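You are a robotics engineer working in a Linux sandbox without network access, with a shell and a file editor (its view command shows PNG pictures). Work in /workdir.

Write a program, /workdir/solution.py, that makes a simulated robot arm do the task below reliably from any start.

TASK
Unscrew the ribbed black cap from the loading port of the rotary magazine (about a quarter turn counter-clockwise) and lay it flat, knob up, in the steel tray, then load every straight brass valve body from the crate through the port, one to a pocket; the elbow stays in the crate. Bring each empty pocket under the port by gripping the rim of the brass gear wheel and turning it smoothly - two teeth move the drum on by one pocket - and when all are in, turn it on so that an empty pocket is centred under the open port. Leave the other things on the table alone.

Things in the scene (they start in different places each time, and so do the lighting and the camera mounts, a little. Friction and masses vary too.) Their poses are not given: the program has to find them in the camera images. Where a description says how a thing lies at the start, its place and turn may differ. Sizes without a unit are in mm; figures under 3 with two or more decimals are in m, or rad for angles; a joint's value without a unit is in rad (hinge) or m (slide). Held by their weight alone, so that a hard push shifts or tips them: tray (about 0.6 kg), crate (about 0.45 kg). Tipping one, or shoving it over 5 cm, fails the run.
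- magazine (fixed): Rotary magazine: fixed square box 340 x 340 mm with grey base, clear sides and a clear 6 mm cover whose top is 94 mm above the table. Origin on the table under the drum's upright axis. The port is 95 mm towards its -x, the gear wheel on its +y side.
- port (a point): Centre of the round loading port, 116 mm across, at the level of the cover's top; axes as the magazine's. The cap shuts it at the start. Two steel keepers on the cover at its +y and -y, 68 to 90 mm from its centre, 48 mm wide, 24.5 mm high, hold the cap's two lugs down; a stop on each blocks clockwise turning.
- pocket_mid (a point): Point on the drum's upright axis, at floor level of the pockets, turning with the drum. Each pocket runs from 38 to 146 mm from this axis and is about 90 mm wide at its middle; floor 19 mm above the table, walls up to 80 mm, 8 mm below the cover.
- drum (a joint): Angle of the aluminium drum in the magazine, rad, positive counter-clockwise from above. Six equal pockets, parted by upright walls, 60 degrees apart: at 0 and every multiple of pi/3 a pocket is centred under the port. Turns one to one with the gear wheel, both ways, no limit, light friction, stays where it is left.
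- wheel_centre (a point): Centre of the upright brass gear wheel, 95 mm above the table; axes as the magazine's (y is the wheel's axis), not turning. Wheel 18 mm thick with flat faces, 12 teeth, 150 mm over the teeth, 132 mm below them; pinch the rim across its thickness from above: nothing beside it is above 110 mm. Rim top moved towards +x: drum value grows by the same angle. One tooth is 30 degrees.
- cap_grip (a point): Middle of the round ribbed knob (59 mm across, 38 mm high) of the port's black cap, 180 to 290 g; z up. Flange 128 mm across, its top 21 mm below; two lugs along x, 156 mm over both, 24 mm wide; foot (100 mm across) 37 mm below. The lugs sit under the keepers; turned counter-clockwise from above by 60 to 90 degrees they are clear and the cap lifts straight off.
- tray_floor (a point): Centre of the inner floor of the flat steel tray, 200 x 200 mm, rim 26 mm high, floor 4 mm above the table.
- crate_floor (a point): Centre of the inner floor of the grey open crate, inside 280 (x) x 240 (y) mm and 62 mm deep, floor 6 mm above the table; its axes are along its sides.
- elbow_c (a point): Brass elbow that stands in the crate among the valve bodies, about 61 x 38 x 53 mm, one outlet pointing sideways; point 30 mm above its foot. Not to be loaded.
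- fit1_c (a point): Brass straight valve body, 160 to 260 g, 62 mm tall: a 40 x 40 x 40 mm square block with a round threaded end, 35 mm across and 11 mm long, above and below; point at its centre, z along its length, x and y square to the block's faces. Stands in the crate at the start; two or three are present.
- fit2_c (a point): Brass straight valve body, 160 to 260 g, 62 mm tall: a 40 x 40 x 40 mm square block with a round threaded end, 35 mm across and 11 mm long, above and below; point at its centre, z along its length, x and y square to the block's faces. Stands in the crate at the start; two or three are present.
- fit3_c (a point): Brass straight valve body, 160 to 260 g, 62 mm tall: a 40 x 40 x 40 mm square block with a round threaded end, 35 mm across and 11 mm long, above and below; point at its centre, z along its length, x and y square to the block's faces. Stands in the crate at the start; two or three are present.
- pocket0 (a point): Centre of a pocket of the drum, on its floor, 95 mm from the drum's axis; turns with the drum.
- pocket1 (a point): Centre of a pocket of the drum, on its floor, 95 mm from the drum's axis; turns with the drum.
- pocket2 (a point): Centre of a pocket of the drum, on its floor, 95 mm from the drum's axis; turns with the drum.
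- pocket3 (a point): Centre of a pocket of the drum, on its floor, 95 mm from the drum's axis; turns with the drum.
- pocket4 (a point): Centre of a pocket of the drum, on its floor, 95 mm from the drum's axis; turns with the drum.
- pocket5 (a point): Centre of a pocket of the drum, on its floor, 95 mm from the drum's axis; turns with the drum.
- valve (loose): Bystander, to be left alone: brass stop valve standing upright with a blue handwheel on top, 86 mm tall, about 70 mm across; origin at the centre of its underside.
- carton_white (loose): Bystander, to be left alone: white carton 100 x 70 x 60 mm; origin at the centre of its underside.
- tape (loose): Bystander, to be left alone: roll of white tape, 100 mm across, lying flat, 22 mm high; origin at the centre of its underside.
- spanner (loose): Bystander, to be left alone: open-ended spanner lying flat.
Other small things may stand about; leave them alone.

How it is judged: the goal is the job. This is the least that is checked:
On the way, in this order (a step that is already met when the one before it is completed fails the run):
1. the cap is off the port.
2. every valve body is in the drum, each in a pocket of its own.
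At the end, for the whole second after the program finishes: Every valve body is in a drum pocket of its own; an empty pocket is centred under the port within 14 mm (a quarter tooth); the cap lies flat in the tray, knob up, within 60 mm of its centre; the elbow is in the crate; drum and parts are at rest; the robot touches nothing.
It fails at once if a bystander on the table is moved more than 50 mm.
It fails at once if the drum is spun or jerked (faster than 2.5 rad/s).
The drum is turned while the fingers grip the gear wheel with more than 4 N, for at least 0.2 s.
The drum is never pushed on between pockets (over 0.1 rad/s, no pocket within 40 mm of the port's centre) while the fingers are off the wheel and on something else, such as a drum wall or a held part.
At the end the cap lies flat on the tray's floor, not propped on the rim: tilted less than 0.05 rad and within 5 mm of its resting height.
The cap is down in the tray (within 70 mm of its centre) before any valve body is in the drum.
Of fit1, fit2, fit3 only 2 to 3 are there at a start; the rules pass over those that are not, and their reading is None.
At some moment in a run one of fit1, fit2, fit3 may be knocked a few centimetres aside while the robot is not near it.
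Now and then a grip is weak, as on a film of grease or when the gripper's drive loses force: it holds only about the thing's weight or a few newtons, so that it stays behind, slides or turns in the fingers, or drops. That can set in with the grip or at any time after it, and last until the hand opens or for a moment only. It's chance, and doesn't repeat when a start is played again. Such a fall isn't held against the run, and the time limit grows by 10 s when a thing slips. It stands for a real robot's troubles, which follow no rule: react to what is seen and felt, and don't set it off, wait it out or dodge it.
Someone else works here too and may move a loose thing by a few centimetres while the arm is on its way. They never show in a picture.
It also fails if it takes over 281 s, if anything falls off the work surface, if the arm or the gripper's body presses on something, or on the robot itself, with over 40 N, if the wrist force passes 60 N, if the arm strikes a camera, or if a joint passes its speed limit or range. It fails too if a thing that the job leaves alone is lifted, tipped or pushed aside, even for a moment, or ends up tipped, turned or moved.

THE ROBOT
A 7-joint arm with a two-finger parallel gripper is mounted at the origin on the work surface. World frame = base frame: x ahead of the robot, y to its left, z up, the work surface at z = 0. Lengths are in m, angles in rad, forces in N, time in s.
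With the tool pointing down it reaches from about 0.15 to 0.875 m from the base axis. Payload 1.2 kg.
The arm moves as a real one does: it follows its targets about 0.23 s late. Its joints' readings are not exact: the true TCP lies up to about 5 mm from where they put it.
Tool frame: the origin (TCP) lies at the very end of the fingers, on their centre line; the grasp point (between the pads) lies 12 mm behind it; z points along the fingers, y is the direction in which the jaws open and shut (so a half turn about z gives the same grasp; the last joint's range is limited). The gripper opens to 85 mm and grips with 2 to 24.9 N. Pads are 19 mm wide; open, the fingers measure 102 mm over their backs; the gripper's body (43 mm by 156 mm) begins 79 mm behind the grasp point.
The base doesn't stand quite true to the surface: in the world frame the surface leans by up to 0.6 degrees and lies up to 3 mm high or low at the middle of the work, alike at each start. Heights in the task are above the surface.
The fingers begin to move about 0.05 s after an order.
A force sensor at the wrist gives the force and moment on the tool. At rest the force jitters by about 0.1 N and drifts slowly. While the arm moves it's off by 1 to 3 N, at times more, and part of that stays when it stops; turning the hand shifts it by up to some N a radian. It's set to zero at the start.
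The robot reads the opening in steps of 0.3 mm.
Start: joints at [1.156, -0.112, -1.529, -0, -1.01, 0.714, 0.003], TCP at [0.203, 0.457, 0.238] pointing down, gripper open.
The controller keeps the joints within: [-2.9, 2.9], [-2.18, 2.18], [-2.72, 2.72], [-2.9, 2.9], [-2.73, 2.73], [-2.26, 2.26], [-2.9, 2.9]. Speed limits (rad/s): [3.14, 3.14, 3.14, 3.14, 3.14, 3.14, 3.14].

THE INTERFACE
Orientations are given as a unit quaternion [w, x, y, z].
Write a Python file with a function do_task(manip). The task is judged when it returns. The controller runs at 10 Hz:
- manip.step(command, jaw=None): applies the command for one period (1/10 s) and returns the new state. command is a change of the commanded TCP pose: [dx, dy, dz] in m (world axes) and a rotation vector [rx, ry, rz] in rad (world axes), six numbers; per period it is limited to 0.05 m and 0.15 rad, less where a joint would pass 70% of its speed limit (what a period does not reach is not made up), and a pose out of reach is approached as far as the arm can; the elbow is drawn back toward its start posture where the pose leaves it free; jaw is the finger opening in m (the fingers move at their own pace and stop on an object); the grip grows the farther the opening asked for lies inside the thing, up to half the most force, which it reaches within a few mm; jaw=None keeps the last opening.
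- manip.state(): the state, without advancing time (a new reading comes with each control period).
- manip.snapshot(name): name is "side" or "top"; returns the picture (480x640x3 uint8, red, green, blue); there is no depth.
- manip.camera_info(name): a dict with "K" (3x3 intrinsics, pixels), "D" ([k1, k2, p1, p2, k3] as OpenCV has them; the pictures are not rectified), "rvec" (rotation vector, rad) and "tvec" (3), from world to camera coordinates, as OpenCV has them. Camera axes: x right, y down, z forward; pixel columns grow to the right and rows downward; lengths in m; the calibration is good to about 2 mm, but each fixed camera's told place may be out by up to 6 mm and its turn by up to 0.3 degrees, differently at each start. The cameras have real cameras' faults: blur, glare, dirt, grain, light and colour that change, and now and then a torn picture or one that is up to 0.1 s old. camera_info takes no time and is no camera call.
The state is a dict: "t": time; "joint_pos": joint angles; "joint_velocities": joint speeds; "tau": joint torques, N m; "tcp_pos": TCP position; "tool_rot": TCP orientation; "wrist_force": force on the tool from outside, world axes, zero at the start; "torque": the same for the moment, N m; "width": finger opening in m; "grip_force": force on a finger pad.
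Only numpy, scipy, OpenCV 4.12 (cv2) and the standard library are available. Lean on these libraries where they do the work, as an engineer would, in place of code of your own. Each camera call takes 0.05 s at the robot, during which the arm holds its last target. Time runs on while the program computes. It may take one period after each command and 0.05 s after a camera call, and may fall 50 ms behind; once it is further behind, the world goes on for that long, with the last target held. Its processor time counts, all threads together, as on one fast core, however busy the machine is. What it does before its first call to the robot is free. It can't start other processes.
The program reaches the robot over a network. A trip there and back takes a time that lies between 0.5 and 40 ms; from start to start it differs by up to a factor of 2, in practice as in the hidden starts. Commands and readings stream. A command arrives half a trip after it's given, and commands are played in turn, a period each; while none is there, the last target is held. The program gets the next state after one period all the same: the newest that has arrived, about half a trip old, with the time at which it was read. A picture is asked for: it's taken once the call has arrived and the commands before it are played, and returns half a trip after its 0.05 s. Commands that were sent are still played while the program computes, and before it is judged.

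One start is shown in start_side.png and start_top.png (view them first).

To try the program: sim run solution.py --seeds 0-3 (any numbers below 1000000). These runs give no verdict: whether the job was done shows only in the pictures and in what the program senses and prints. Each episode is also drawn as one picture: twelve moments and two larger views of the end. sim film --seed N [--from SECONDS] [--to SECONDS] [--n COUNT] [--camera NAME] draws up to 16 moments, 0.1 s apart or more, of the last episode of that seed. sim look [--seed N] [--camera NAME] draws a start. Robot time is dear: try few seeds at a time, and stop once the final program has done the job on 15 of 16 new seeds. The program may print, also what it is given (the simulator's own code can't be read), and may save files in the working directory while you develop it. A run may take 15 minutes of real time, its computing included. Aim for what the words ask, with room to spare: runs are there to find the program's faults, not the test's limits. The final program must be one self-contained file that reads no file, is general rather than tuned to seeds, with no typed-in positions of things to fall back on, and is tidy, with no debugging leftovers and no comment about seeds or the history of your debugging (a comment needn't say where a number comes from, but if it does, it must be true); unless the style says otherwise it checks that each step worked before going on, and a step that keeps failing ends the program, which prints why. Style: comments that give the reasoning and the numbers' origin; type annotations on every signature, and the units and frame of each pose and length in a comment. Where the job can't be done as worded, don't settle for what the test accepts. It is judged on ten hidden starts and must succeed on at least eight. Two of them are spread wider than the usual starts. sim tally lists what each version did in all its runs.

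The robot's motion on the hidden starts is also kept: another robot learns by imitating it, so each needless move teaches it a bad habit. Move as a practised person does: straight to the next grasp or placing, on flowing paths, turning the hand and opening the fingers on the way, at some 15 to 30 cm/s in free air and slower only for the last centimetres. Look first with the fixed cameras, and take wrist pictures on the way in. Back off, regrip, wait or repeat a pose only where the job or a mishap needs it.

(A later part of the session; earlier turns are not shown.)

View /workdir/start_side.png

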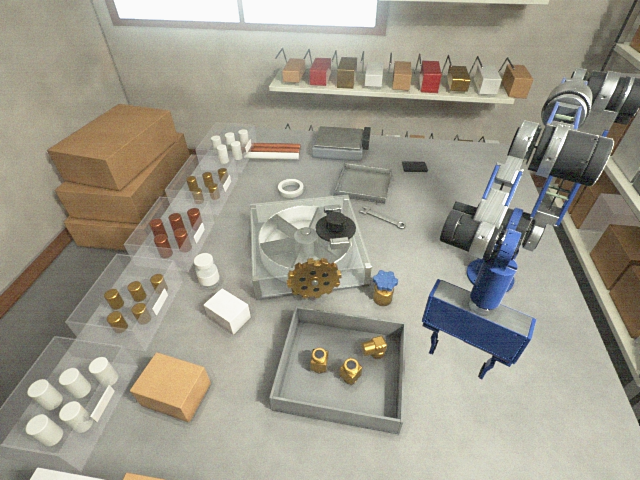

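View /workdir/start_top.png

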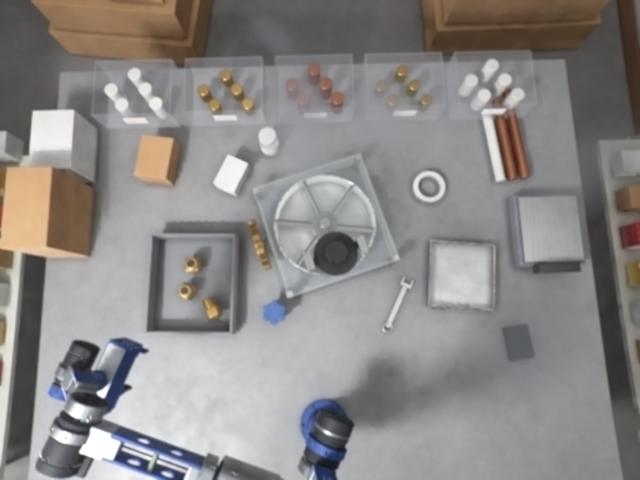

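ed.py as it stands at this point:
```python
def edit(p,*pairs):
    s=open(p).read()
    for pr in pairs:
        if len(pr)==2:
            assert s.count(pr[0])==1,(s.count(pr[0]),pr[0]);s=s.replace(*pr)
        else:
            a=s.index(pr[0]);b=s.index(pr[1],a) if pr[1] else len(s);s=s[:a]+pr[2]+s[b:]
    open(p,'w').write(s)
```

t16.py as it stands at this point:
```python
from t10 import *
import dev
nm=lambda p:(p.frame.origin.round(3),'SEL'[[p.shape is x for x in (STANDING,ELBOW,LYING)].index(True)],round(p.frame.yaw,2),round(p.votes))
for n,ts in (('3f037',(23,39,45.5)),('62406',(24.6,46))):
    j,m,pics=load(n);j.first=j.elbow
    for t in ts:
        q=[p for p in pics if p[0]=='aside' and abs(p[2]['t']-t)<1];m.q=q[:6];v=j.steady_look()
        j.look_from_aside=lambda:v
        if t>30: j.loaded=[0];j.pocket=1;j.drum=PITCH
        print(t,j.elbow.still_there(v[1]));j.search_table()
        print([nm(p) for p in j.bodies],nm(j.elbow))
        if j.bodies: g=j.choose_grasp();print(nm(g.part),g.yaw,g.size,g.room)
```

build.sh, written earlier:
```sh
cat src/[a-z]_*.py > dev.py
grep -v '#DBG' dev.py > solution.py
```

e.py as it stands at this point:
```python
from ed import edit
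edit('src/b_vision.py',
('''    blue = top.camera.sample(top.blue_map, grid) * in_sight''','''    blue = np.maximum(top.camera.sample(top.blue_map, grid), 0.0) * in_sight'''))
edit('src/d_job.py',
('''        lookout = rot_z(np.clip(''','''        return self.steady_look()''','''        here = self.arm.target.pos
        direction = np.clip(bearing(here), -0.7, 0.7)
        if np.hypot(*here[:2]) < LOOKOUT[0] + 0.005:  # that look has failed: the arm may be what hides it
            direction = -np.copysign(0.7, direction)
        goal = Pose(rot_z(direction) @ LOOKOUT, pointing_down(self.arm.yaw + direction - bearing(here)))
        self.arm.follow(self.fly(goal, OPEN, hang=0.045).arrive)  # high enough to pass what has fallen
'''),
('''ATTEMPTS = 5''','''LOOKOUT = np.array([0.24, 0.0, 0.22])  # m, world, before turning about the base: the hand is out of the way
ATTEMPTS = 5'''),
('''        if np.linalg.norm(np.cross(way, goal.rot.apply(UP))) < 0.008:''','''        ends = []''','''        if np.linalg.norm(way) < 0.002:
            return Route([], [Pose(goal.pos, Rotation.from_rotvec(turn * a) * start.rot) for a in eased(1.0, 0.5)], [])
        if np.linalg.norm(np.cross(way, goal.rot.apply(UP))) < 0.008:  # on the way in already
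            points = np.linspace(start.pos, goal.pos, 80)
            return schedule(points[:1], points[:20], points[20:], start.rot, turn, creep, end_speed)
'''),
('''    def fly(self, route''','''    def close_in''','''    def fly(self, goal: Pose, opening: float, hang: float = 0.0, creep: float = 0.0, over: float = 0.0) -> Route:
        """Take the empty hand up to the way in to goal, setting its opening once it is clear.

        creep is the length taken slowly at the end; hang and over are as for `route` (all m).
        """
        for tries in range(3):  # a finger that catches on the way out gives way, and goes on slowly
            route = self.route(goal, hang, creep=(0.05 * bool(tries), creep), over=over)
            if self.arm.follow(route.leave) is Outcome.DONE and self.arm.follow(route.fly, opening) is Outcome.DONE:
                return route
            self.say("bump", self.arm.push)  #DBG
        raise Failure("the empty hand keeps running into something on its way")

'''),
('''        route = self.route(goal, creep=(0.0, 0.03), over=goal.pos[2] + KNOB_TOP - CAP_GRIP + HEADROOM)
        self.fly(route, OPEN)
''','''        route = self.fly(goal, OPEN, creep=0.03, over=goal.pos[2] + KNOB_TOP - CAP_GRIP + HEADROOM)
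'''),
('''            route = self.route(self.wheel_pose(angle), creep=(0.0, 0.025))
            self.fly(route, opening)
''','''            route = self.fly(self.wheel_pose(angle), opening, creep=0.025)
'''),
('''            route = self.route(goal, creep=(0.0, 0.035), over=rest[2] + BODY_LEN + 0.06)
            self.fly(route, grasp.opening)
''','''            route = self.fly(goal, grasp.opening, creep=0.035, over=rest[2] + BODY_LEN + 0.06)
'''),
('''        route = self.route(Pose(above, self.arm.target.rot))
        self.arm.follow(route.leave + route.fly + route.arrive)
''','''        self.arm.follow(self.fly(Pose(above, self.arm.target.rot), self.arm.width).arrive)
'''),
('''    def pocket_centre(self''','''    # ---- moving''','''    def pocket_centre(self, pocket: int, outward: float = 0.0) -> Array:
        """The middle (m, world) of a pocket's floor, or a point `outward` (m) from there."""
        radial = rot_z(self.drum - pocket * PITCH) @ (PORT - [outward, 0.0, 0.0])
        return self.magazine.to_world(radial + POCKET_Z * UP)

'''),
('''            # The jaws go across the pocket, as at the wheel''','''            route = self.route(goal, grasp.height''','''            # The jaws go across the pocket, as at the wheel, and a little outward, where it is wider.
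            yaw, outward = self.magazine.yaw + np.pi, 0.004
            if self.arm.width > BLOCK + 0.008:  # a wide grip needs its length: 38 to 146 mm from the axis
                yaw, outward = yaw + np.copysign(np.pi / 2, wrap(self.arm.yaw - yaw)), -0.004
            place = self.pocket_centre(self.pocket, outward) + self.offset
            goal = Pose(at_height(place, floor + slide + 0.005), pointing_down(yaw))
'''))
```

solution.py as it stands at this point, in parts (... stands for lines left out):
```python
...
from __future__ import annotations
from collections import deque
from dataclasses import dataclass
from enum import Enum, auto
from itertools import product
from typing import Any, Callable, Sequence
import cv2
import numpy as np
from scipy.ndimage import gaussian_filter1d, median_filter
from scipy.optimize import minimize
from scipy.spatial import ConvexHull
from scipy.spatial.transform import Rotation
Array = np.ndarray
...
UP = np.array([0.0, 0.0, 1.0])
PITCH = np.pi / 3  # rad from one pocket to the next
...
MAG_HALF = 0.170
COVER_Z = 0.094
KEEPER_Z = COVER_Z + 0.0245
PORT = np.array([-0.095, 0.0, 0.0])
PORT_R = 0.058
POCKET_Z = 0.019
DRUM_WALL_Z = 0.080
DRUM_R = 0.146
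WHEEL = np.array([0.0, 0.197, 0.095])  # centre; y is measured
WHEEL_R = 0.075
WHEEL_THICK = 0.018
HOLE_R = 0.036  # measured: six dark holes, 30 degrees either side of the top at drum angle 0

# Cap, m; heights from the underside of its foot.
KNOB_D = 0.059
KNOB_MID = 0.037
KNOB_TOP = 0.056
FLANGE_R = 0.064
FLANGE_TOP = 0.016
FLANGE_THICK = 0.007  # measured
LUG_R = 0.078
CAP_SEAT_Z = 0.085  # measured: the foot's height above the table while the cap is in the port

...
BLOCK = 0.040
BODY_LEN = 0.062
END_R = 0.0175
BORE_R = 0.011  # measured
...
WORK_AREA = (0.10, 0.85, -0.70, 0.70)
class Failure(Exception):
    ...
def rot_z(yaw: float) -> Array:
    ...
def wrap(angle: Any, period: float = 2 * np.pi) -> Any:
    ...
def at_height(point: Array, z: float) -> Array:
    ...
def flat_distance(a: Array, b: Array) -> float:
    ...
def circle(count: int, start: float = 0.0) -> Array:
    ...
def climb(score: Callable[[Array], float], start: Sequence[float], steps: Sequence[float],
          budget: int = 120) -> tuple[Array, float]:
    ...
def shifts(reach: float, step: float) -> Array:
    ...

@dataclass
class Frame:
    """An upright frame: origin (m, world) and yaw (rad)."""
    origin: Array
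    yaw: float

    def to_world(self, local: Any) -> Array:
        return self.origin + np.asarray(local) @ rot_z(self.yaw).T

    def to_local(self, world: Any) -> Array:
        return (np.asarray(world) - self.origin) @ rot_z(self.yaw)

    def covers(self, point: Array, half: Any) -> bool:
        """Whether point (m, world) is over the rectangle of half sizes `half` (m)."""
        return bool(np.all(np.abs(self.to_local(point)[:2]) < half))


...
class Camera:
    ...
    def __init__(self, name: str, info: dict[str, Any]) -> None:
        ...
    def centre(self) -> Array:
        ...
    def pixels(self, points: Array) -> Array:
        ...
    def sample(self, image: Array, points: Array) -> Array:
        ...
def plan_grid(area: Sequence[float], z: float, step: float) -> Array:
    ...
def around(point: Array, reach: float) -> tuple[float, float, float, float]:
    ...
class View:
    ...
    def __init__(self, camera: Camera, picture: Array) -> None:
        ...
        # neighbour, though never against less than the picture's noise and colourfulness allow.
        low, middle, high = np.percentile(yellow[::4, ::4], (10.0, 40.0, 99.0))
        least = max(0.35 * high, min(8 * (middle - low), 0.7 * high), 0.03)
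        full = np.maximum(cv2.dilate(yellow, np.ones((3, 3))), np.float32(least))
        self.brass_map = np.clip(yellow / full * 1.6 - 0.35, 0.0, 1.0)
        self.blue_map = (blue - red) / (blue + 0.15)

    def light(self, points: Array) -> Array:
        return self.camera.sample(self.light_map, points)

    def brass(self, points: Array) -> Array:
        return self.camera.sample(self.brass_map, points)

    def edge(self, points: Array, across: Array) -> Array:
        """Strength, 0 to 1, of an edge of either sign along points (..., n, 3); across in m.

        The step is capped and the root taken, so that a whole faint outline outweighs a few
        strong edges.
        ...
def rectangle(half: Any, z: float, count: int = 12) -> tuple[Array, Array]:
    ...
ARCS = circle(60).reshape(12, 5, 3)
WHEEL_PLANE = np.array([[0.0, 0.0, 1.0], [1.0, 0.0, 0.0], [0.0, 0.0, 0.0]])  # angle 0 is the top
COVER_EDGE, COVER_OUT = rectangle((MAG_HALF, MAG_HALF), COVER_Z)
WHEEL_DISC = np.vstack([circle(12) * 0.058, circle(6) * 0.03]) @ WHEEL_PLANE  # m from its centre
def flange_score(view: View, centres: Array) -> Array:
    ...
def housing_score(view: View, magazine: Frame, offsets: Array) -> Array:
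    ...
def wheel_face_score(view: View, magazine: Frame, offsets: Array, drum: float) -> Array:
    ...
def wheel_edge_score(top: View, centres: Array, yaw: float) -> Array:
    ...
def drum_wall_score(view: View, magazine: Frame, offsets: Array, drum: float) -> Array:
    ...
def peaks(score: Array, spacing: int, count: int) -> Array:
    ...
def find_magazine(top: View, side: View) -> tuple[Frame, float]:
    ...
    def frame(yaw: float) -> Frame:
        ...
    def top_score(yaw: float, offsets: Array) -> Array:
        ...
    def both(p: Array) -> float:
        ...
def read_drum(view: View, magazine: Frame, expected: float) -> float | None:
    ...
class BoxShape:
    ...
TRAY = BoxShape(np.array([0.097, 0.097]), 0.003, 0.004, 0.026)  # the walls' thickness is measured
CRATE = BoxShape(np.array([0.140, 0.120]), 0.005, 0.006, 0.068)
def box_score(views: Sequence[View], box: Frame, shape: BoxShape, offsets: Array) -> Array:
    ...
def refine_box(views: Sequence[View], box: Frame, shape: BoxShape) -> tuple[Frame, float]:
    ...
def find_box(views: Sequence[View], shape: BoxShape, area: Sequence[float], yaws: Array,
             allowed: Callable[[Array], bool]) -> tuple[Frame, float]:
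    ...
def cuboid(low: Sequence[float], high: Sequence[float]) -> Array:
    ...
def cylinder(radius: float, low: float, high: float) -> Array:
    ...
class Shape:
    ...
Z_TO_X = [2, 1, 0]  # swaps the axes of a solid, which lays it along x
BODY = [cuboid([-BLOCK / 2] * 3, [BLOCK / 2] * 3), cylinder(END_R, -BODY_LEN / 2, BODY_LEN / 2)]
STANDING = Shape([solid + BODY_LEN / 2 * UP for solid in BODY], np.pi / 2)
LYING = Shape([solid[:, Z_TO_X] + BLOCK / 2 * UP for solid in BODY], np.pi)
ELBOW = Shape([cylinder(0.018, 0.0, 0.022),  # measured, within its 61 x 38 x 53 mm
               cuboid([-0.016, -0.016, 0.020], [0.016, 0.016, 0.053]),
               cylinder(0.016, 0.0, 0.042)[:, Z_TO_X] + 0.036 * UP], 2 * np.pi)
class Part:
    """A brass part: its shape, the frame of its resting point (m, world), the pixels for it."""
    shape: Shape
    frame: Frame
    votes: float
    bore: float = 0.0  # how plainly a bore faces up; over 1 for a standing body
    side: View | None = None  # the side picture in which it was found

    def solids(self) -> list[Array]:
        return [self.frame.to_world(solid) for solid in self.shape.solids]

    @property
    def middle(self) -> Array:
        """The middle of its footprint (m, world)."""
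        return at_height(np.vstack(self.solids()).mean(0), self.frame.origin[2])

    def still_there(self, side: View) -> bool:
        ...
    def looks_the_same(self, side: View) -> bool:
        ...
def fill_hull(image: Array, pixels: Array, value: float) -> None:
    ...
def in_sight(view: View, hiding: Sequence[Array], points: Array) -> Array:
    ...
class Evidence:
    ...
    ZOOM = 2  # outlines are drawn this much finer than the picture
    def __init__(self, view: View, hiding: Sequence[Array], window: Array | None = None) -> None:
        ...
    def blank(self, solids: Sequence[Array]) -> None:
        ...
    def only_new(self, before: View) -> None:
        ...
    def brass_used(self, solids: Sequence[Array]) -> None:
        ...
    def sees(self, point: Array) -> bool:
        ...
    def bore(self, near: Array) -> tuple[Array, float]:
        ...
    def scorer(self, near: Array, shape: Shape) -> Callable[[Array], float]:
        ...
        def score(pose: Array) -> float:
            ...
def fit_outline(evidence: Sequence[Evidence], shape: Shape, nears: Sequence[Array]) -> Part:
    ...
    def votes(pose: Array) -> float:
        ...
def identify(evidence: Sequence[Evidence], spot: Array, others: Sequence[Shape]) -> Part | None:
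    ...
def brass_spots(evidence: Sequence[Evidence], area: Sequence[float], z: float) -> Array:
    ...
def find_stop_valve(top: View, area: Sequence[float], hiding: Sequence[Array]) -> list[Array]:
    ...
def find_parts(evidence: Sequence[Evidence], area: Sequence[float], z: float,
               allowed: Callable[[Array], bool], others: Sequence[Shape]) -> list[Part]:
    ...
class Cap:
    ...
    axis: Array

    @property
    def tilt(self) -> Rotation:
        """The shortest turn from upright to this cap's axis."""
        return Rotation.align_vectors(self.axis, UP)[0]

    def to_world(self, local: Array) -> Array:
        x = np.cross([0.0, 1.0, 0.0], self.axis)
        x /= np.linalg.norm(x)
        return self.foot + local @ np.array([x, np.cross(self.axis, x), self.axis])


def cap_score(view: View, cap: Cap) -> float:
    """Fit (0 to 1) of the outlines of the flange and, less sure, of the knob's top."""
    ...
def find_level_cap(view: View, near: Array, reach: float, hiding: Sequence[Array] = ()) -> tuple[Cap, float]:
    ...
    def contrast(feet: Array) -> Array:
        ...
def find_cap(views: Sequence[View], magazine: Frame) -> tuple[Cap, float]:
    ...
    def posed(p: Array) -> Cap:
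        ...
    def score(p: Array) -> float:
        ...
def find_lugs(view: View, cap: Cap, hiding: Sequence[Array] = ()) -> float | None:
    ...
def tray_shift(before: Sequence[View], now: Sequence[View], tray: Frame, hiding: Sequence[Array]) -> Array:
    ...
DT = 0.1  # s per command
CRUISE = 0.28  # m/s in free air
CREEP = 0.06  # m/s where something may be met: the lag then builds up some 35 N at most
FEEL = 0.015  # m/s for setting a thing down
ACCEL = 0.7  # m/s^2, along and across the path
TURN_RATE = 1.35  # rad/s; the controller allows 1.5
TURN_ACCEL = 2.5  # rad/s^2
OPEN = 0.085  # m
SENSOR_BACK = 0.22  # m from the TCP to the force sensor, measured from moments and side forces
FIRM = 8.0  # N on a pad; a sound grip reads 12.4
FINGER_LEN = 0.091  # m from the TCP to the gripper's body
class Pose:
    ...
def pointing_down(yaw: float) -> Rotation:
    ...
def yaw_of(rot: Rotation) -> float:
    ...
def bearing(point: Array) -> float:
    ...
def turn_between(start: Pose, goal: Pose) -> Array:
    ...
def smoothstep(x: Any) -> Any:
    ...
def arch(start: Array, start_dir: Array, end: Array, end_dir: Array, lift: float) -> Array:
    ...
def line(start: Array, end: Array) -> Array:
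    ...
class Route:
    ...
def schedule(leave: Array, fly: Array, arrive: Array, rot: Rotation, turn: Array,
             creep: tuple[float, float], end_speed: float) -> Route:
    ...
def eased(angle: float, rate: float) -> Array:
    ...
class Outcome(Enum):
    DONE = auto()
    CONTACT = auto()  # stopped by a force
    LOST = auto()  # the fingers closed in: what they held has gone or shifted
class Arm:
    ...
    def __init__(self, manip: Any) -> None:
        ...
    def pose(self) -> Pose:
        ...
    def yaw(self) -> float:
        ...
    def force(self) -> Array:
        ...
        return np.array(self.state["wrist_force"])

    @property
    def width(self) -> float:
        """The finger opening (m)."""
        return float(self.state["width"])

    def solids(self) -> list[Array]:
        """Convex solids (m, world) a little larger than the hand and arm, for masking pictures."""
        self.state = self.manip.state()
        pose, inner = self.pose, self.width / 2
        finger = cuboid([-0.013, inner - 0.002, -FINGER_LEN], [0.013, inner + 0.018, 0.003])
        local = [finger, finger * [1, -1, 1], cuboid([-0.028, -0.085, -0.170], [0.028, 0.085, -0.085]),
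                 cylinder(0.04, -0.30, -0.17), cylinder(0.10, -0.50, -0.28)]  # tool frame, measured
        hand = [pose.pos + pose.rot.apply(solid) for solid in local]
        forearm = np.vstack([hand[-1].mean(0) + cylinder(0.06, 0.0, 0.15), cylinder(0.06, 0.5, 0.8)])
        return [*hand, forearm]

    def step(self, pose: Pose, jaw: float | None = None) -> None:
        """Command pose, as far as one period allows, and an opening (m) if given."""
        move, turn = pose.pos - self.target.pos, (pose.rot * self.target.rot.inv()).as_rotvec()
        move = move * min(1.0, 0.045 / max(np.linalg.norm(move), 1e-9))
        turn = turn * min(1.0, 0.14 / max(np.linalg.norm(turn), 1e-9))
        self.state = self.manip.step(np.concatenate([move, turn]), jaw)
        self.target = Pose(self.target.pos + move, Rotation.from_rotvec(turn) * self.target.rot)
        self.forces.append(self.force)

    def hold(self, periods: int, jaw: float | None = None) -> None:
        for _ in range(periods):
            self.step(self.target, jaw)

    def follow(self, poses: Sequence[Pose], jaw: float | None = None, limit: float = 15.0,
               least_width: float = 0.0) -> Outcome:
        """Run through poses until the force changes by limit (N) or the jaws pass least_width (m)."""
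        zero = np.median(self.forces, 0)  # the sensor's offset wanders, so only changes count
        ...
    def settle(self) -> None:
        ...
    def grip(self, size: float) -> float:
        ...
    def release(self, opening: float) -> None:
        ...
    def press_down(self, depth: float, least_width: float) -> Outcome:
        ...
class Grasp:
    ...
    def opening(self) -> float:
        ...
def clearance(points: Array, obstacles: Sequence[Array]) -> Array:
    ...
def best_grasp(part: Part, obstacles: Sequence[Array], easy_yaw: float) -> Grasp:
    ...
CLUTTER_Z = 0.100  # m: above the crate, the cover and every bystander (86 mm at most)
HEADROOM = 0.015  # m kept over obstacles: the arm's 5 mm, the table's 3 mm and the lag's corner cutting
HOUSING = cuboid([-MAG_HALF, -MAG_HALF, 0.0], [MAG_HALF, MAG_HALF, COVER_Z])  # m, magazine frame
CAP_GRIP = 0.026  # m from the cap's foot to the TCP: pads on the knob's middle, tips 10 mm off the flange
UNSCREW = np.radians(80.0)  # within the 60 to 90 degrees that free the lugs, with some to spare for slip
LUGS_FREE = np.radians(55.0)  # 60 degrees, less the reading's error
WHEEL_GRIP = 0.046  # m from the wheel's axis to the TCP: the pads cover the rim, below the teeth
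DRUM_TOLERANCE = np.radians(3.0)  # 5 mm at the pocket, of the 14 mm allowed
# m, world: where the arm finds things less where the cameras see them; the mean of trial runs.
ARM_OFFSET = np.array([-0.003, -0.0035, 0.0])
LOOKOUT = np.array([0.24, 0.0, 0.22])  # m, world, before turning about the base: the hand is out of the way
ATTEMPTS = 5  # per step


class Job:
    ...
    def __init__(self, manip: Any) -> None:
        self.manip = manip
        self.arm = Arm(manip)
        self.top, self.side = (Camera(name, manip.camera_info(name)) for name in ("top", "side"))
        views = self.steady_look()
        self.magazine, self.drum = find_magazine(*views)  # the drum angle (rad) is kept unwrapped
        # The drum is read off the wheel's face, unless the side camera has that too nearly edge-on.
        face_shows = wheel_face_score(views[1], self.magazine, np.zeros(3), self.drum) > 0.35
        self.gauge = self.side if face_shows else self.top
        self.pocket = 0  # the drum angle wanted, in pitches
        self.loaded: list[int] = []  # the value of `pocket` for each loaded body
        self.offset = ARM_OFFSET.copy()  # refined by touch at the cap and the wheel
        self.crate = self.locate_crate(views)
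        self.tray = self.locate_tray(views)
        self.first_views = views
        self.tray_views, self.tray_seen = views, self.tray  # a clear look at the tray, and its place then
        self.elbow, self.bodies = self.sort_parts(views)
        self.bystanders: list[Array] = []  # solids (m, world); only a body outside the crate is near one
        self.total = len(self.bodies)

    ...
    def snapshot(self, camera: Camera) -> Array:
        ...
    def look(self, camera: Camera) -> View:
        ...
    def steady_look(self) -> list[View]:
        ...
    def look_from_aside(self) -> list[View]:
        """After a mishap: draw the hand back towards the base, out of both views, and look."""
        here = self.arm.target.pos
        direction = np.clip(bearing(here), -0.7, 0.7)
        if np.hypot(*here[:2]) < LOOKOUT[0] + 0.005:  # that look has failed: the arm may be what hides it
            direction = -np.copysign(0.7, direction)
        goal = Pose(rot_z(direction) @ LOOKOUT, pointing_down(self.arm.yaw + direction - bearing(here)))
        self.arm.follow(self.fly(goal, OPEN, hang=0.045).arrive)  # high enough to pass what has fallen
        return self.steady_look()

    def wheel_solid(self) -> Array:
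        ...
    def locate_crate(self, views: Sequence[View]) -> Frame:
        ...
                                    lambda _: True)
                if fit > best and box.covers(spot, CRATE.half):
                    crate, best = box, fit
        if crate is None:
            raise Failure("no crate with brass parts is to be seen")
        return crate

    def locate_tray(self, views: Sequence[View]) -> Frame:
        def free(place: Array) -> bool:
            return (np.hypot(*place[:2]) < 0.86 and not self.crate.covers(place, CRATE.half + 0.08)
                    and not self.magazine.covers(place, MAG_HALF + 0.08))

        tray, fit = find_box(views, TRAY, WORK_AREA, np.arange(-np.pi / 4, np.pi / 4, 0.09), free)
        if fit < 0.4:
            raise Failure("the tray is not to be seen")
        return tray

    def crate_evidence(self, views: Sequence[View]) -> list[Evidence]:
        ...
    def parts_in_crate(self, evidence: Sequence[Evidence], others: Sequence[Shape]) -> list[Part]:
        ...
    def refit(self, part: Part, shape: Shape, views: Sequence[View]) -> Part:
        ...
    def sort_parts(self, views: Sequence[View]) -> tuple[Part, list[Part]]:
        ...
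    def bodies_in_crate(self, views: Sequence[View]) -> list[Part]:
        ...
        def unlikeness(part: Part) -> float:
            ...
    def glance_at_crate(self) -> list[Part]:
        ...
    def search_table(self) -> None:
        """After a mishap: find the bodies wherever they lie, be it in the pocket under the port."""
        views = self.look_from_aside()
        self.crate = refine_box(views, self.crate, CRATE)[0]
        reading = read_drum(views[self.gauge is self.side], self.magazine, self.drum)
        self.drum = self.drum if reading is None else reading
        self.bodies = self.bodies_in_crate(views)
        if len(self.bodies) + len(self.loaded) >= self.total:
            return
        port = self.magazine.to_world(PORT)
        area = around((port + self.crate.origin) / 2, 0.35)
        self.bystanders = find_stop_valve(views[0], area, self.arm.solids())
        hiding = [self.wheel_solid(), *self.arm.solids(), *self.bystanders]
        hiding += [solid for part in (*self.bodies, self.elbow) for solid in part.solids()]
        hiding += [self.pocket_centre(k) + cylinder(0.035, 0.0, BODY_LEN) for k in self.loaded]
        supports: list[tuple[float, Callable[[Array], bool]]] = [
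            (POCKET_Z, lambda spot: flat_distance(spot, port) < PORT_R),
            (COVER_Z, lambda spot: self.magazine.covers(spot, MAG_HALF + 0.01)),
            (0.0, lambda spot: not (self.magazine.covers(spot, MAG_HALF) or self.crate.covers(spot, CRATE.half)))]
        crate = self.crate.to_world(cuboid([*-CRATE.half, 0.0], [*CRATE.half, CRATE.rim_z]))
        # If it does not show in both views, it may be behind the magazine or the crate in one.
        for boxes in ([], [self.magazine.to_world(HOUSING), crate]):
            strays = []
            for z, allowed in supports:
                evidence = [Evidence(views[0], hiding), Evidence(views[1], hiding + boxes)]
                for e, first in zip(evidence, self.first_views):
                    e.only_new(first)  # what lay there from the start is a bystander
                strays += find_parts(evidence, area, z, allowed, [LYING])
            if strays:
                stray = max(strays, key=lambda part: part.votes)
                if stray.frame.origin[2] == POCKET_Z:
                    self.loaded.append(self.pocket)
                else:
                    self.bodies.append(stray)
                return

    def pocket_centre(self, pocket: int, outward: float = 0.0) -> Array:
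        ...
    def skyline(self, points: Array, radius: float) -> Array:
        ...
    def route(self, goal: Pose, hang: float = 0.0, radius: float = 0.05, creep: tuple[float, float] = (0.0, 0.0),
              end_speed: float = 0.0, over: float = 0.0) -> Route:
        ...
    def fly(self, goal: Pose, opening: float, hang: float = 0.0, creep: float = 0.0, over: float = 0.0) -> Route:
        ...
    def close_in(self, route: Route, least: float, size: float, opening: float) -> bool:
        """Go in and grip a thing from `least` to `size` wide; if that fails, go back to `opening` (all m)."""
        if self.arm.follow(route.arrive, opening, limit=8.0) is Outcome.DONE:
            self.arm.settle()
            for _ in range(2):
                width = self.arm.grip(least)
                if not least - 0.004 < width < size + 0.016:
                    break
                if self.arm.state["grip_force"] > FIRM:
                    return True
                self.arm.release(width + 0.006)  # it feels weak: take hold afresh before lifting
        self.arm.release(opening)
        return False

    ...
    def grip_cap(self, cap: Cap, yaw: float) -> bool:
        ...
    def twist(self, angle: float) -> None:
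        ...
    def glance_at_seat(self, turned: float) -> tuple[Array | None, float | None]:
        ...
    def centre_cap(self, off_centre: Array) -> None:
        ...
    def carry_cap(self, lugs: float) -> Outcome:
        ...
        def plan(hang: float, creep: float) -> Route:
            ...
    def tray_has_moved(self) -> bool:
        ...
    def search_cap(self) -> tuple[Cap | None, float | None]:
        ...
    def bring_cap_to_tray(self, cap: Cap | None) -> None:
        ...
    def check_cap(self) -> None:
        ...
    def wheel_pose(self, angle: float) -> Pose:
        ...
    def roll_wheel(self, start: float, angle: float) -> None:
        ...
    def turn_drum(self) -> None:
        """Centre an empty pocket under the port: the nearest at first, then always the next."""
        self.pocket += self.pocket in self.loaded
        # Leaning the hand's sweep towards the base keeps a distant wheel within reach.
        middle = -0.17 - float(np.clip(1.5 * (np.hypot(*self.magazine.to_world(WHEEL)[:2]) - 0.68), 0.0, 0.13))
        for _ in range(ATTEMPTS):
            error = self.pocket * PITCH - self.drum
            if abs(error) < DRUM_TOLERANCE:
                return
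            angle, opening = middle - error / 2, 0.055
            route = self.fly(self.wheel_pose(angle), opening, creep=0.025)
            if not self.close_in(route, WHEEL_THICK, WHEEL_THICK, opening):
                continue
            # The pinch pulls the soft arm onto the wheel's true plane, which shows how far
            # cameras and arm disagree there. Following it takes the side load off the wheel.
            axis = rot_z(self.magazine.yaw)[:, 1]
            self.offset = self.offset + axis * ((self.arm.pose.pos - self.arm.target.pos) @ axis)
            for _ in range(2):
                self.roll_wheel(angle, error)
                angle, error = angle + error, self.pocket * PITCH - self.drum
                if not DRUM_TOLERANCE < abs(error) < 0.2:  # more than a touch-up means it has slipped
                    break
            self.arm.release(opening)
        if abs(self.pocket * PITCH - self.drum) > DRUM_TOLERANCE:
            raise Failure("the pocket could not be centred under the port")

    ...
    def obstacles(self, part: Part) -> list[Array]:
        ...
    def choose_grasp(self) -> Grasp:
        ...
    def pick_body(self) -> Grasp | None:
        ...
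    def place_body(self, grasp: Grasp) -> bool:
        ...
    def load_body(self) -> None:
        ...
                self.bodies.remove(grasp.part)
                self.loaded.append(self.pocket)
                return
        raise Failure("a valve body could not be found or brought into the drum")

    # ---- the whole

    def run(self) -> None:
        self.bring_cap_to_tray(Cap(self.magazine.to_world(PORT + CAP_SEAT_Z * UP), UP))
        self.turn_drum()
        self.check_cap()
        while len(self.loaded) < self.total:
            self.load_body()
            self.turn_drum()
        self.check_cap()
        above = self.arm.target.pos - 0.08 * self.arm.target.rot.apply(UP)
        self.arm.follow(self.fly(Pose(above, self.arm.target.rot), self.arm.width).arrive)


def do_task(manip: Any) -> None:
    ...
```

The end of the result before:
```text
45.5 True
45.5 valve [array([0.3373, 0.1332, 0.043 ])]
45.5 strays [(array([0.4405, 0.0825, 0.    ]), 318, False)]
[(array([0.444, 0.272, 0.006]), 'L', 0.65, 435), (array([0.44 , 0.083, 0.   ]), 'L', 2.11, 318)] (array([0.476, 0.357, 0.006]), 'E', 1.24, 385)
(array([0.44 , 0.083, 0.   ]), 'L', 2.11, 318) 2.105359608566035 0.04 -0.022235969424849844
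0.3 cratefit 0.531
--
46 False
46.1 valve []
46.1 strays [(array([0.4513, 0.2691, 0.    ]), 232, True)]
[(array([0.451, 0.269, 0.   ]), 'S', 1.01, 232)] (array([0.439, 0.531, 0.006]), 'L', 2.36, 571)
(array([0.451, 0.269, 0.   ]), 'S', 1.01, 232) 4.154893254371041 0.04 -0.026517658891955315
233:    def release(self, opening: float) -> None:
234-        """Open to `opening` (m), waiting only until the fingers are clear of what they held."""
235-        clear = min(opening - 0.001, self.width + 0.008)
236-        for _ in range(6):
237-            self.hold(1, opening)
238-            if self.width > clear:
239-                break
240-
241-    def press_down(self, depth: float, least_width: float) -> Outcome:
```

```bash
cd /workdir && cat > e.py <<'E'
from ed import edit
edit('src/d_job.py',
('        self.first_views = views\n','        self.first_views, self.first_arm = views, self.arm.solids()\n'),
('''        self.bystanders = find_stop_valve(views[0], area, self.arm.solids())
''','''        self.bystanders = (find_stop_valve(views[0], area, self.arm.solids())
                           or find_stop_valve(self.first_views[0], area, self.first_arm))
'''),
('DRUM_TOLERANCE = ','WHEEL_OPENING = 0.055  # m: 18 mm to spare on either side of the rim\nDRUM_TOLERANCE = '),
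('angle, opening = middle - error / 2, 0.055','angle = middle - error / 2'),
('self.fly(self.wheel_pose(angle), opening, creep=0.025)','self.fly(self.wheel_pose(angle), WHEEL_OPENING, creep=0.025)'),
('WHEEL_THICK, WHEEL_THICK, opening)','WHEEL_THICK, WHEEL_THICK, WHEEL_OPENING)'),
('''                    break
            self.arm.release(opening)
''','''                    break
            self.arm.release(WHEEL_OPENING)
'''),
('self.arm.target.rot), self.arm.width).arrive','self.arm.target.rot), WHEEL_OPENING).arrive'))
edit('src/a_head.py',('DRUM_R = 0.146\n',''))
E
python3 e.py; sh build.sh; python3 t16.py | grep 'valve'; python3 - <<'E'
import ast,re
s=open('solution.py').read();t=ast.parse(s)
for n in ast.walk(t):
    if isinstance(n,ast.FunctionDef):
        if n.returns is None or any(a.annotation is None and a.arg!='self' for a in n.args.args): print('annot',n.name)
        if not ast.get_docstring(n): print('nodoc',n.name,end='; ')
print()
from collections import Counter
c=Counter(re.findall(r'[A-Za-z_]\w*',s))
names=[n.name for n in ast.walk(t) if isinstance(n,(ast.FunctionDef,ast.ClassDef))]+[x.id for n in t.body if isinstance(n,ast.Assign) for y in n.targets for x in ast.walk(y) if isinstance(x,ast.Name)]+[a.asname or a.name for n in t.body if isinstance(n,(ast.Import,ast.ImportFrom)) for a in n.names]
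print('unused',[n for n in names if c[n]<2])
print([(i+1,len(l)) for i,l in enumerate(s.split('\n')) if len(l)>112], len(s.split('\n')))
E
grep -n "say\|tag\|DBG\|pics\|seed\|trial" solution.py
```

```text
45.5 valve [array([0.3373, 0.1332, 0.043 ])]
46.1 valve [array([0.2836, 0.1315, 0.043 ])]
nodoc to_world; nodoc to_local; nodoc __init__; nodoc __init__; nodoc light; nodoc brass; nodoc frame; nodoc top_score; nodoc both; nodoc solids; nodoc votes; nodoc to_world; nodoc contrast; nodoc score; nodoc __init__; nodoc hold; nodoc __init__; nodoc snapshot; nodoc look; nodoc locate_tray; nodoc run; nodoc score; nodoc free; nodoc unlikeness; nodoc plan; 
unused ['do_task', 'KNOB_MID', 'annotations']
[(624, 114), (685, 116), (832, 144), (941, 113), (1223, 114), (1255, 113), (1265, 119), (1280, 114), (1282, 113), (1289, 116), (1338, 119), (1433, 114), (1556, 114)] 1656
65:    """A step that cannot be completed; the message says why."""
545:        # In trial pictures the elbow scored up to 0.13 from the top and 0.29 from the side.
553:        # Over a few cm the projection is as good as linear, which makes each trial cheap.
835:    stage = np.repeat([0, 1, 2], [len(leave), len(fly), len(arrive)])
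837:    points, stage = points[keep], stage[keep]
844:    flying = stage == 1
1061:# m, world: where the arm finds things less where the cameras see them; the mean of trial runs.
1125:        crate, best = None, 0.65  # trial pictures gave 0.75 and more
```

```bash
cd /workdir && awk 'length>110 && !/#DBG/ {print FILENAME":"FNR": "$0}' src/*.py
```

```text
src/b_vision.py:498:     return [at_height(grid[tuple(peak)], 0.0) + cylinder(0.040, 0.0, 0.086) for peak in peaks(blob - 0.06, 15, 3)]
src/b_vision.py:555:         step = view.light(centres + arcs * (FLANGE_R + 0.003)) - view.light(centres + arcs * (FLANGE_R - 0.003))
src/b_vision.py:559:     best, fit = climb(lambda p: contrast(at_height(p, near[2])), feet[contrast(feet).argmax(), :2], [0.001] * 2, 25)
src/b_vision.py:596:     points = cap.to_world(np.array([circle(72) * r for r in (LUG_R - 0.007, LUG_R - 0.003)]) + FLANGE_TOP * UP)
src/c_arm.py:84:     turn is a rotation vector (rad, world). creep gives the lengths (m) taken slowly at the start and at the end, where end_speed (m/s) is left.
src/c_arm.py:196:                 self.moment = self.state["torque"] + np.cross(self.pose.rot.apply(-SENSOR_BACK * UP), self.force)
src/d_job.py:238:             (0.0, lambda spot: not (self.magazine.covers(spot, MAG_HALF) or self.crate.covers(spot, CRATE.half)))]
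src/d_job.py:271:     def route(self, goal: Pose, hang: float = 0.0, radius: float = 0.05, creep: tuple[float, float] = (0.0, 0.0),
src/d_job.py:281:             return Route([], [Pose(goal.pos, Rotation.from_rotvec(turn * a) * start.rot) for a in eased(1.0, 0.5)], [])
src/d_job.py:296:         return schedule(line(start.pos, ends[0]), fly, line(ends[2], goal.pos), start.rot, turn, creep, end_speed)
src/d_job.py:298:     def fly(self, goal: Pose, opening: float, hang: float = 0.0, creep: float = 0.0, over: float = 0.0) -> Route:
src/d_job.py:305:             if self.arm.follow(route.leave) is Outcome.DONE and self.arm.follow(route.fly, opening) is Outcome.DONE:
src/d_job.py:358:         (shut, plain), (now, fit) = (find_level_cap(view, seat, 0.015, hiding) for view in (self.first_views[1], side))
src/d_job.py:460:             seated = flat_distance(cap.foot, seat) < 0.012 and cap.foot[2] < COVER_Z and cap.axis[2] > np.cos(0.1)
src/d_job.py:543:         middle = -0.17 - float(np.clip(1.5 * (np.hypot(*self.magazine.to_world(WHEEL)[:2]) - 0.68), 0.0, 0.13))
src/d_job.py:573:         walls = [cuboid([x, -y, 0], [x + wall, y, CRATE.rim_z]), cuboid([-x, y, 0], [x, y + wall, CRATE.rim_z])]
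src/d_job.py:589:         return max(grasps, key=lambda g: g.merit - 0.03 * flat_distance(g.part.frame.origin, self.arm.target.pos))
```

```bash
cd /workdir && cat > e.py <<'E'
from ed import edit
edit('src/a_head.py',('KNOB_MID = 0.037\n',''),
('''    def to_world(self, local: Any) -> Array:
''','''    def to_world(self, local: Any) -> Array:
        """Points (m) given in this frame, in the world."""
'''),
('''    def to_local(self, world: Any) -> Array:
''','''    def to_local(self, world: Any) -> Array:
        """World points (m) in this frame."""
'''))
edit('src/b_vision.py',
('''    return [at_height(grid[tuple(peak)], 0.0) + cylinder(0.040, 0.0, 0.086) for peak in peaks(blob - 0.06, 15, 3)]
''','''    valve = cylinder(0.040, 0.0, 0.086)
    return [at_height(grid[tuple(peak)], 0.0) + valve for peak in peaks(blob - 0.06, 15, 3)]
'''),
('''        step = view.light(centres + arcs * (FLANGE_R + 0.003)) - view.light(centres + arcs * (FLANGE_R - 0.003))
        return np.sqrt(np.abs(step.mean(-1))).mean(-1) ** 2
''','''        outside, inside = (view.light(centres + arcs * (FLANGE_R + d)) for d in (0.003, -0.003))
        return np.sqrt(np.abs((outside - inside).mean(-1))).mean(-1) ** 2
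'''),
('''    best, fit = climb(lambda p: contrast(at_height(p, near[2])), feet[contrast(feet).argmax(), :2], [0.001] * 2, 25)
''','''    start = feet[contrast(feet).argmax(), :2]
    best, fit = climb(lambda p: contrast(at_height(p, near[2])), start, [0.001] * 2, 25)
'''),
('''    points = cap.to_world(np.array([circle(72) * r for r in (LUG_R - 0.007, LUG_R - 0.003)]) + FLANGE_TOP * UP)
''','''    rings = np.array([circle(72) * r for r in (LUG_R - 0.007, LUG_R - 0.003)])
    points = cap.to_world(rings + FLANGE_TOP * UP)
'''),
('''    def light(self, points: Array) -> Array:
''','''    def light(self, points: Array) -> Array:
        """Log brightness at points (m, world); 0 is about the table's."""
'''),
('''    def brass(self, points: Array) -> Array:
''','''    def brass(self, points: Array) -> Array:
        """Brassiness, 0 to 1, at points (m, world)."""
'''),
('''    def solids(self) -> list[Array]:
''','''    def solids(self) -> list[Array]:
        """Its convex solids (m, world)."""
'''),
('''    def to_world(self, local: Array) -> Array:
''','''    def to_world(self, local: Array) -> Array:
        """Points (m) given from its foot, z along its axis, in the world."""
'''))
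edit('src/c_arm.py',
('''    turn is a rotation vector (rad, world). creep gives the lengths (m) taken slowly at the start and at the end, where end_speed (m/s) is left.
''','''    turn is a rotation vector (rad, world). creep gives the lengths (m) taken slowly at the start
    and at the end, where end_speed (m/s) is left.
'''),
('''                self.moment = self.state["torque"] + np.cross(self.pose.rot.apply(-SENSOR_BACK * UP), self.force)
''','''                lever = self.pose.rot.apply(-SENSOR_BACK * UP)
                self.moment = self.state["torque"] + np.cross(lever, self.force)
'''),
('''jaw: float | None = None) -> None:
        for _ in range(periods):''','''jaw: float | None = None) -> None:
        """Keep the target for some periods, with a new opening (m) if given."""
        for _ in range(periods):'''))
edit('src/d_job.py',
('''lambda spot: not (self.magazine.covers(spot, MAG_HALF) or self.crate.covers(spot, CRATE.half)))]''','''lambda spot: not (self.magazine.covers(spot, MAG_HALF)
                                    or self.crate.covers(spot, CRATE.half)))]'''),
('''    def route(self, goal: Pose, hang: float = 0.0, radius: float = 0.05, creep: tuple[float, float] = (0.0, 0.0),
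              end_speed''','''    def route(self, goal: Pose, hang: float = 0.0, radius: float = 0.05,
              creep: tuple[float, float] = (0.0, 0.0), end_speed'''),
('''            return Route([], [Pose(goal.pos, Rotation.from_rotvec(turn * a) * start.rot) for a in eased(1.0, 0.5)], [])
''','''            shares = eased(1.0, TURN_RATE / max(np.linalg.norm(turn), 0.1))
            return Route([], [Pose(goal.pos, Rotation.from_rotvec(turn * s) * start.rot) for s in shares], [])
'''),
('''        return schedule(line(start.pos, ends[0]), fly, line(ends[2], goal.pos), start.rot, turn, creep, end_speed)
''','''        leave, arrive = line(start.pos, ends[0]), line(ends[2], goal.pos)
        return schedule(leave, fly, arrive, start.rot, turn, creep, end_speed)
'''),
('creep: float = 0.0, over: float = 0.0) -> Route:\n        """Take','creep: float = 0.0,\n            over: float = 0.0) -> Route:\n        """Take'),
('''            if self.arm.follow(route.leave) is Outcome.DONE and self.arm''','''            if (self.arm.follow(route.leave) is Outcome.DONE
                    and self.arm'''),
('route.fly, opening) is Outcome.DONE:','route.fly, opening) is Outcome.DONE):'),
('''(find_level_cap(view, seat, 0.015, hiding) for view''','''(find_level_cap(view, seat, 0.015, hiding)
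                                     for view'''),
('''            seated = flat_distance(cap.foot, seat) < 0.012 and cap.foot[2] < COVER_Z and cap.axis[2] > np.cos(0.1)
''','''            seated = (flat_distance(cap.foot, seat) < 0.012 and cap.foot[2] < COVER_Z
                      and cap.axis[2] > np.cos(0.1))
'''),
('''        middle = -0.17 - float(np.clip(1.5 * (np.hypot(*self.magazine.to_world(WHEEL)[:2]) - 0.68), 0.0, 0.13))
''','''        distance = np.hypot(*self.magazine.to_world(WHEEL)[:2])  # m from the base
        middle = -0.17 - float(np.clip(1.5 * (distance - 0.68), 0.0, 0.13))  # rad past the top
'''),
('''CRATE.rim_z]), cuboid([-x, y, 0]''','''CRATE.rim_z]),
                 cuboid([-x, y, 0]'''),
('''        return max(grasps, key=lambda g: g.merit - 0.03 * flat_distance(g.part.frame.origin, self.arm.target.pos))
''','''        here = self.arm.target.pos
        return max(grasps, key=lambda g: g.merit - 0.03 * flat_distance(g.part.frame.origin, here))
'''),
('''    def locate_tray(self, views: Sequence[View]) -> Frame:
''','''    def locate_tray(self, views: Sequence[View]) -> Frame:
        """The tray is the square rim that fits best within reach, clear of crate and magazine."""
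'''),
('''    def run(self) -> None:
''','''    def run(self) -> None:
        """Do the whole job, and end with the hand drawn off the wheel."""
'''))
E
python3 e.py; sh build.sh; awk 'length>110' solution.py; python3 t16.py | grep -c valve; sed -n '/^# ---.* the job/,$p' solution.py | sed -n 1,80p; sim tally
```

```text
2
# --------------------------------------------------------------------------- the job

CLUTTER_Z = 0.100  # m: above the crate, the cover and every bystander (86 mm at most)
HEADROOM = 0.015  # m kept over obstacles: the arm's 5 mm, the table's 3 mm and the lag's corner cutting
HOUSING = cuboid([-MAG_HALF, -MAG_HALF, 0.0], [MAG_HALF, MAG_HALF, COVER_Z])  # m, magazine frame
CAP_GRIP = 0.026  # m from the cap's foot to the TCP: pads on the knob's middle, tips 10 mm off the flange
UNSCREW = np.radians(80.0)  # within the 60 to 90 degrees that free the lugs, with some to spare for slip
LUGS_FREE = np.radians(55.0)  # 60 degrees, less the reading's error
WHEEL_GRIP = 0.046  # m from the wheel's axis to the TCP: the pads cover the rim, below the teeth
WHEEL_OPENING = 0.055  # m: 18 mm to spare on either side of the rim
DRUM_TOLERANCE = np.radians(3.0)  # 5 mm at the pocket, of the 14 mm allowed
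# m, world: where the arm finds things less where the cameras see them; the mean of trial runs.
ARM_OFFSET = np.array([-0.003, -0.0035, 0.0])
LOOKOUT = np.array([0.24, 0.0, 0.22])  # m, world, before turning about the base: the hand is out of the way
ATTEMPTS = 5  # per step


class Job:
    """What is known of the scene, and the steps that change it."""

    def __init__(self, manip: Any) -> None:
        self.manip = manip
        self.arm = Arm(manip)
        self.top, self.side = (Camera(name, manip.camera_info(name)) for name in ("top", "side"))
        views = self.steady_look()
        self.magazine, self.drum = find_magazine(*views)  # the drum angle (rad) is kept unwrapped
        # The drum is read off the wheel's face, unless the side camera has that too nearly edge-on.
        face_shows = wheel_face_score(views[1], self.magazine, np.zeros(3), self.drum) > 0.35
        self.gauge = self.side if face_shows else self.top
        self.pocket = 0  # the drum angle wanted, in pitches
        self.loaded: list[int] = []  # the value of `pocket` for each loaded body
        self.offset = ARM_OFFSET.copy()  # refined by touch at the cap and the wheel
        self.crate = self.locate_crate(views)
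        self.tray = self.locate_tray(views)
        self.first_views, self.first_arm = views, self.arm.solids()
        self.tray_views, self.tray_seen = views, self.tray  # a clear look at the tray, and its place then
        self.elbow, self.bodies = self.sort_parts(views)
        self.bystanders: list[Array] = []  # solids (m, world); only a body outside the crate is near one
        self.total = len(self.bodies)

    # ---- looking

    def snapshot(self, camera: Camera) -> Array:
        picture = self.manip.snapshot(camera.name)
        return picture

    def look(self, camera: Camera) -> View:
        return View(camera, self.snapshot(camera))

    def steady_look(self) -> list[View]:
        """The top and side views, each the median of three pictures, which mends a torn one."""
        views = []
        for camera in (self.top, self.side):
            a, b, c = (self.snapshot(camera) for _ in range(3))
            views.append(View(camera, np.maximum(np.minimum(a, b), np.minimum(np.maximum(a, b), c))))
        return views

    def look_from_aside(self) -> list[View]:
        """After a mishap: draw the hand back towards the base, out of both views, and look."""
        here = self.arm.target.pos
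        direction = np.clip(bearing(here), -0.7, 0.7)
        if np.hypot(*here[:2]) < LOOKOUT[0] + 0.005:  # that look has failed: the arm may be what hides it
            direction = -np.copysign(0.7, direction)
        goal = Pose(rot_z(direction) @ LOOKOUT, pointing_down(self.arm.yaw + direction - bearing(here)))
        self.arm.follow(self.fly(goal, OPEN, hang=0.045).arrive)  # high enough to pass what has fallen
        return self.steady_look()

    def wheel_solid(self) -> Array:
        """The wheel with its hub, as a convex solid (m, world)."""
        return self.magazine.to_world(WHEEL + cylinder(WHEEL_R + 0.004, -0.014, 0.014)[:, [0, 2, 1]])

    def locate_crate(self, views: Sequence[View]) -> Frame:
        """The crate is the box round the brass parts."""
        evidence = [Evidence(view, [self.wheel_solid()]) for view in views]
        tried: list[Array] = []
        crate, best = None, 0.65  # trial pictures gave 0.75 and more
        for spot in brass_spots(evidence, WORK_AREA, CRATE.floor_z):
            if all(flat_distance(spot, other) > 0.2 for other in tried) and identify(evidence, spot, [ELBOW]):
                tried.append(spot)
                box, fit = find_box(views, CRATE, around(spot, 0.13), np.arange(-np.pi / 2, np.pi / 2, 0.09),
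version 1, grab.py: 2 runs, on seeds 0-1; peak wrist force 0 N, highest fall 0 mm, largest shift of a thing to be left alone 0 mm
version 2, grab.py: 14 runs, on seeds 2-15; peak wrist force 0 N, highest fall 0 mm, largest shift of a thing to be left alone 0 mm
version 3, dev.py: 1 runs, on seeds 0; peak wrist force 13 N, highest fall 0 mm, largest shift of a thing to be left alone 0 mm
version 4, dev.py: 2 runs, on seeds 1-2; peak wrist force 20 N, highest fall 8 mm, largest shift of a thing to be left alone 0 mm
version 5, dev.py: 4 runs, on seeds 3-6; peak wrist force 13 N, highest fall 4 mm, largest shift of a thing to be left alone 0 mm
version 6, f1.py: 2 runs, on seeds 7-8; peak wrist force 14 N, highest fall 68 mm, largest shift of a thing to be left alone 0 mm
version 7, f1.py: 1 runs, on seeds 9; peak wrist force 11 N, highest fall 105 mm, largest shift of a thing to be left alone 0 mm
version 8, f2.py: 1 runs, on seeds 10; peak wrist force 8 N, highest fall 19 mm, largest shift of a thing to be left alone 0 mm
version 9, grab.py: 40 runs, on seeds 100-139; peak wrist force 0 N, highest fall 0 mm, largest shift of a thing to be left alone 0 mm
version 10, f1.py: 2 runs, on seeds 11-12; peak wrist force 36 N, highest fall 114 mm, largest shift of a thing to be left alone 6 mm
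version 11, f1.py: 2 runs, on seeds 12-13; peak wrist force 15 N, highest fall 75 mm, largest shift of a thing to be left alone 0 mm
The program as it stands hasn't run.
```

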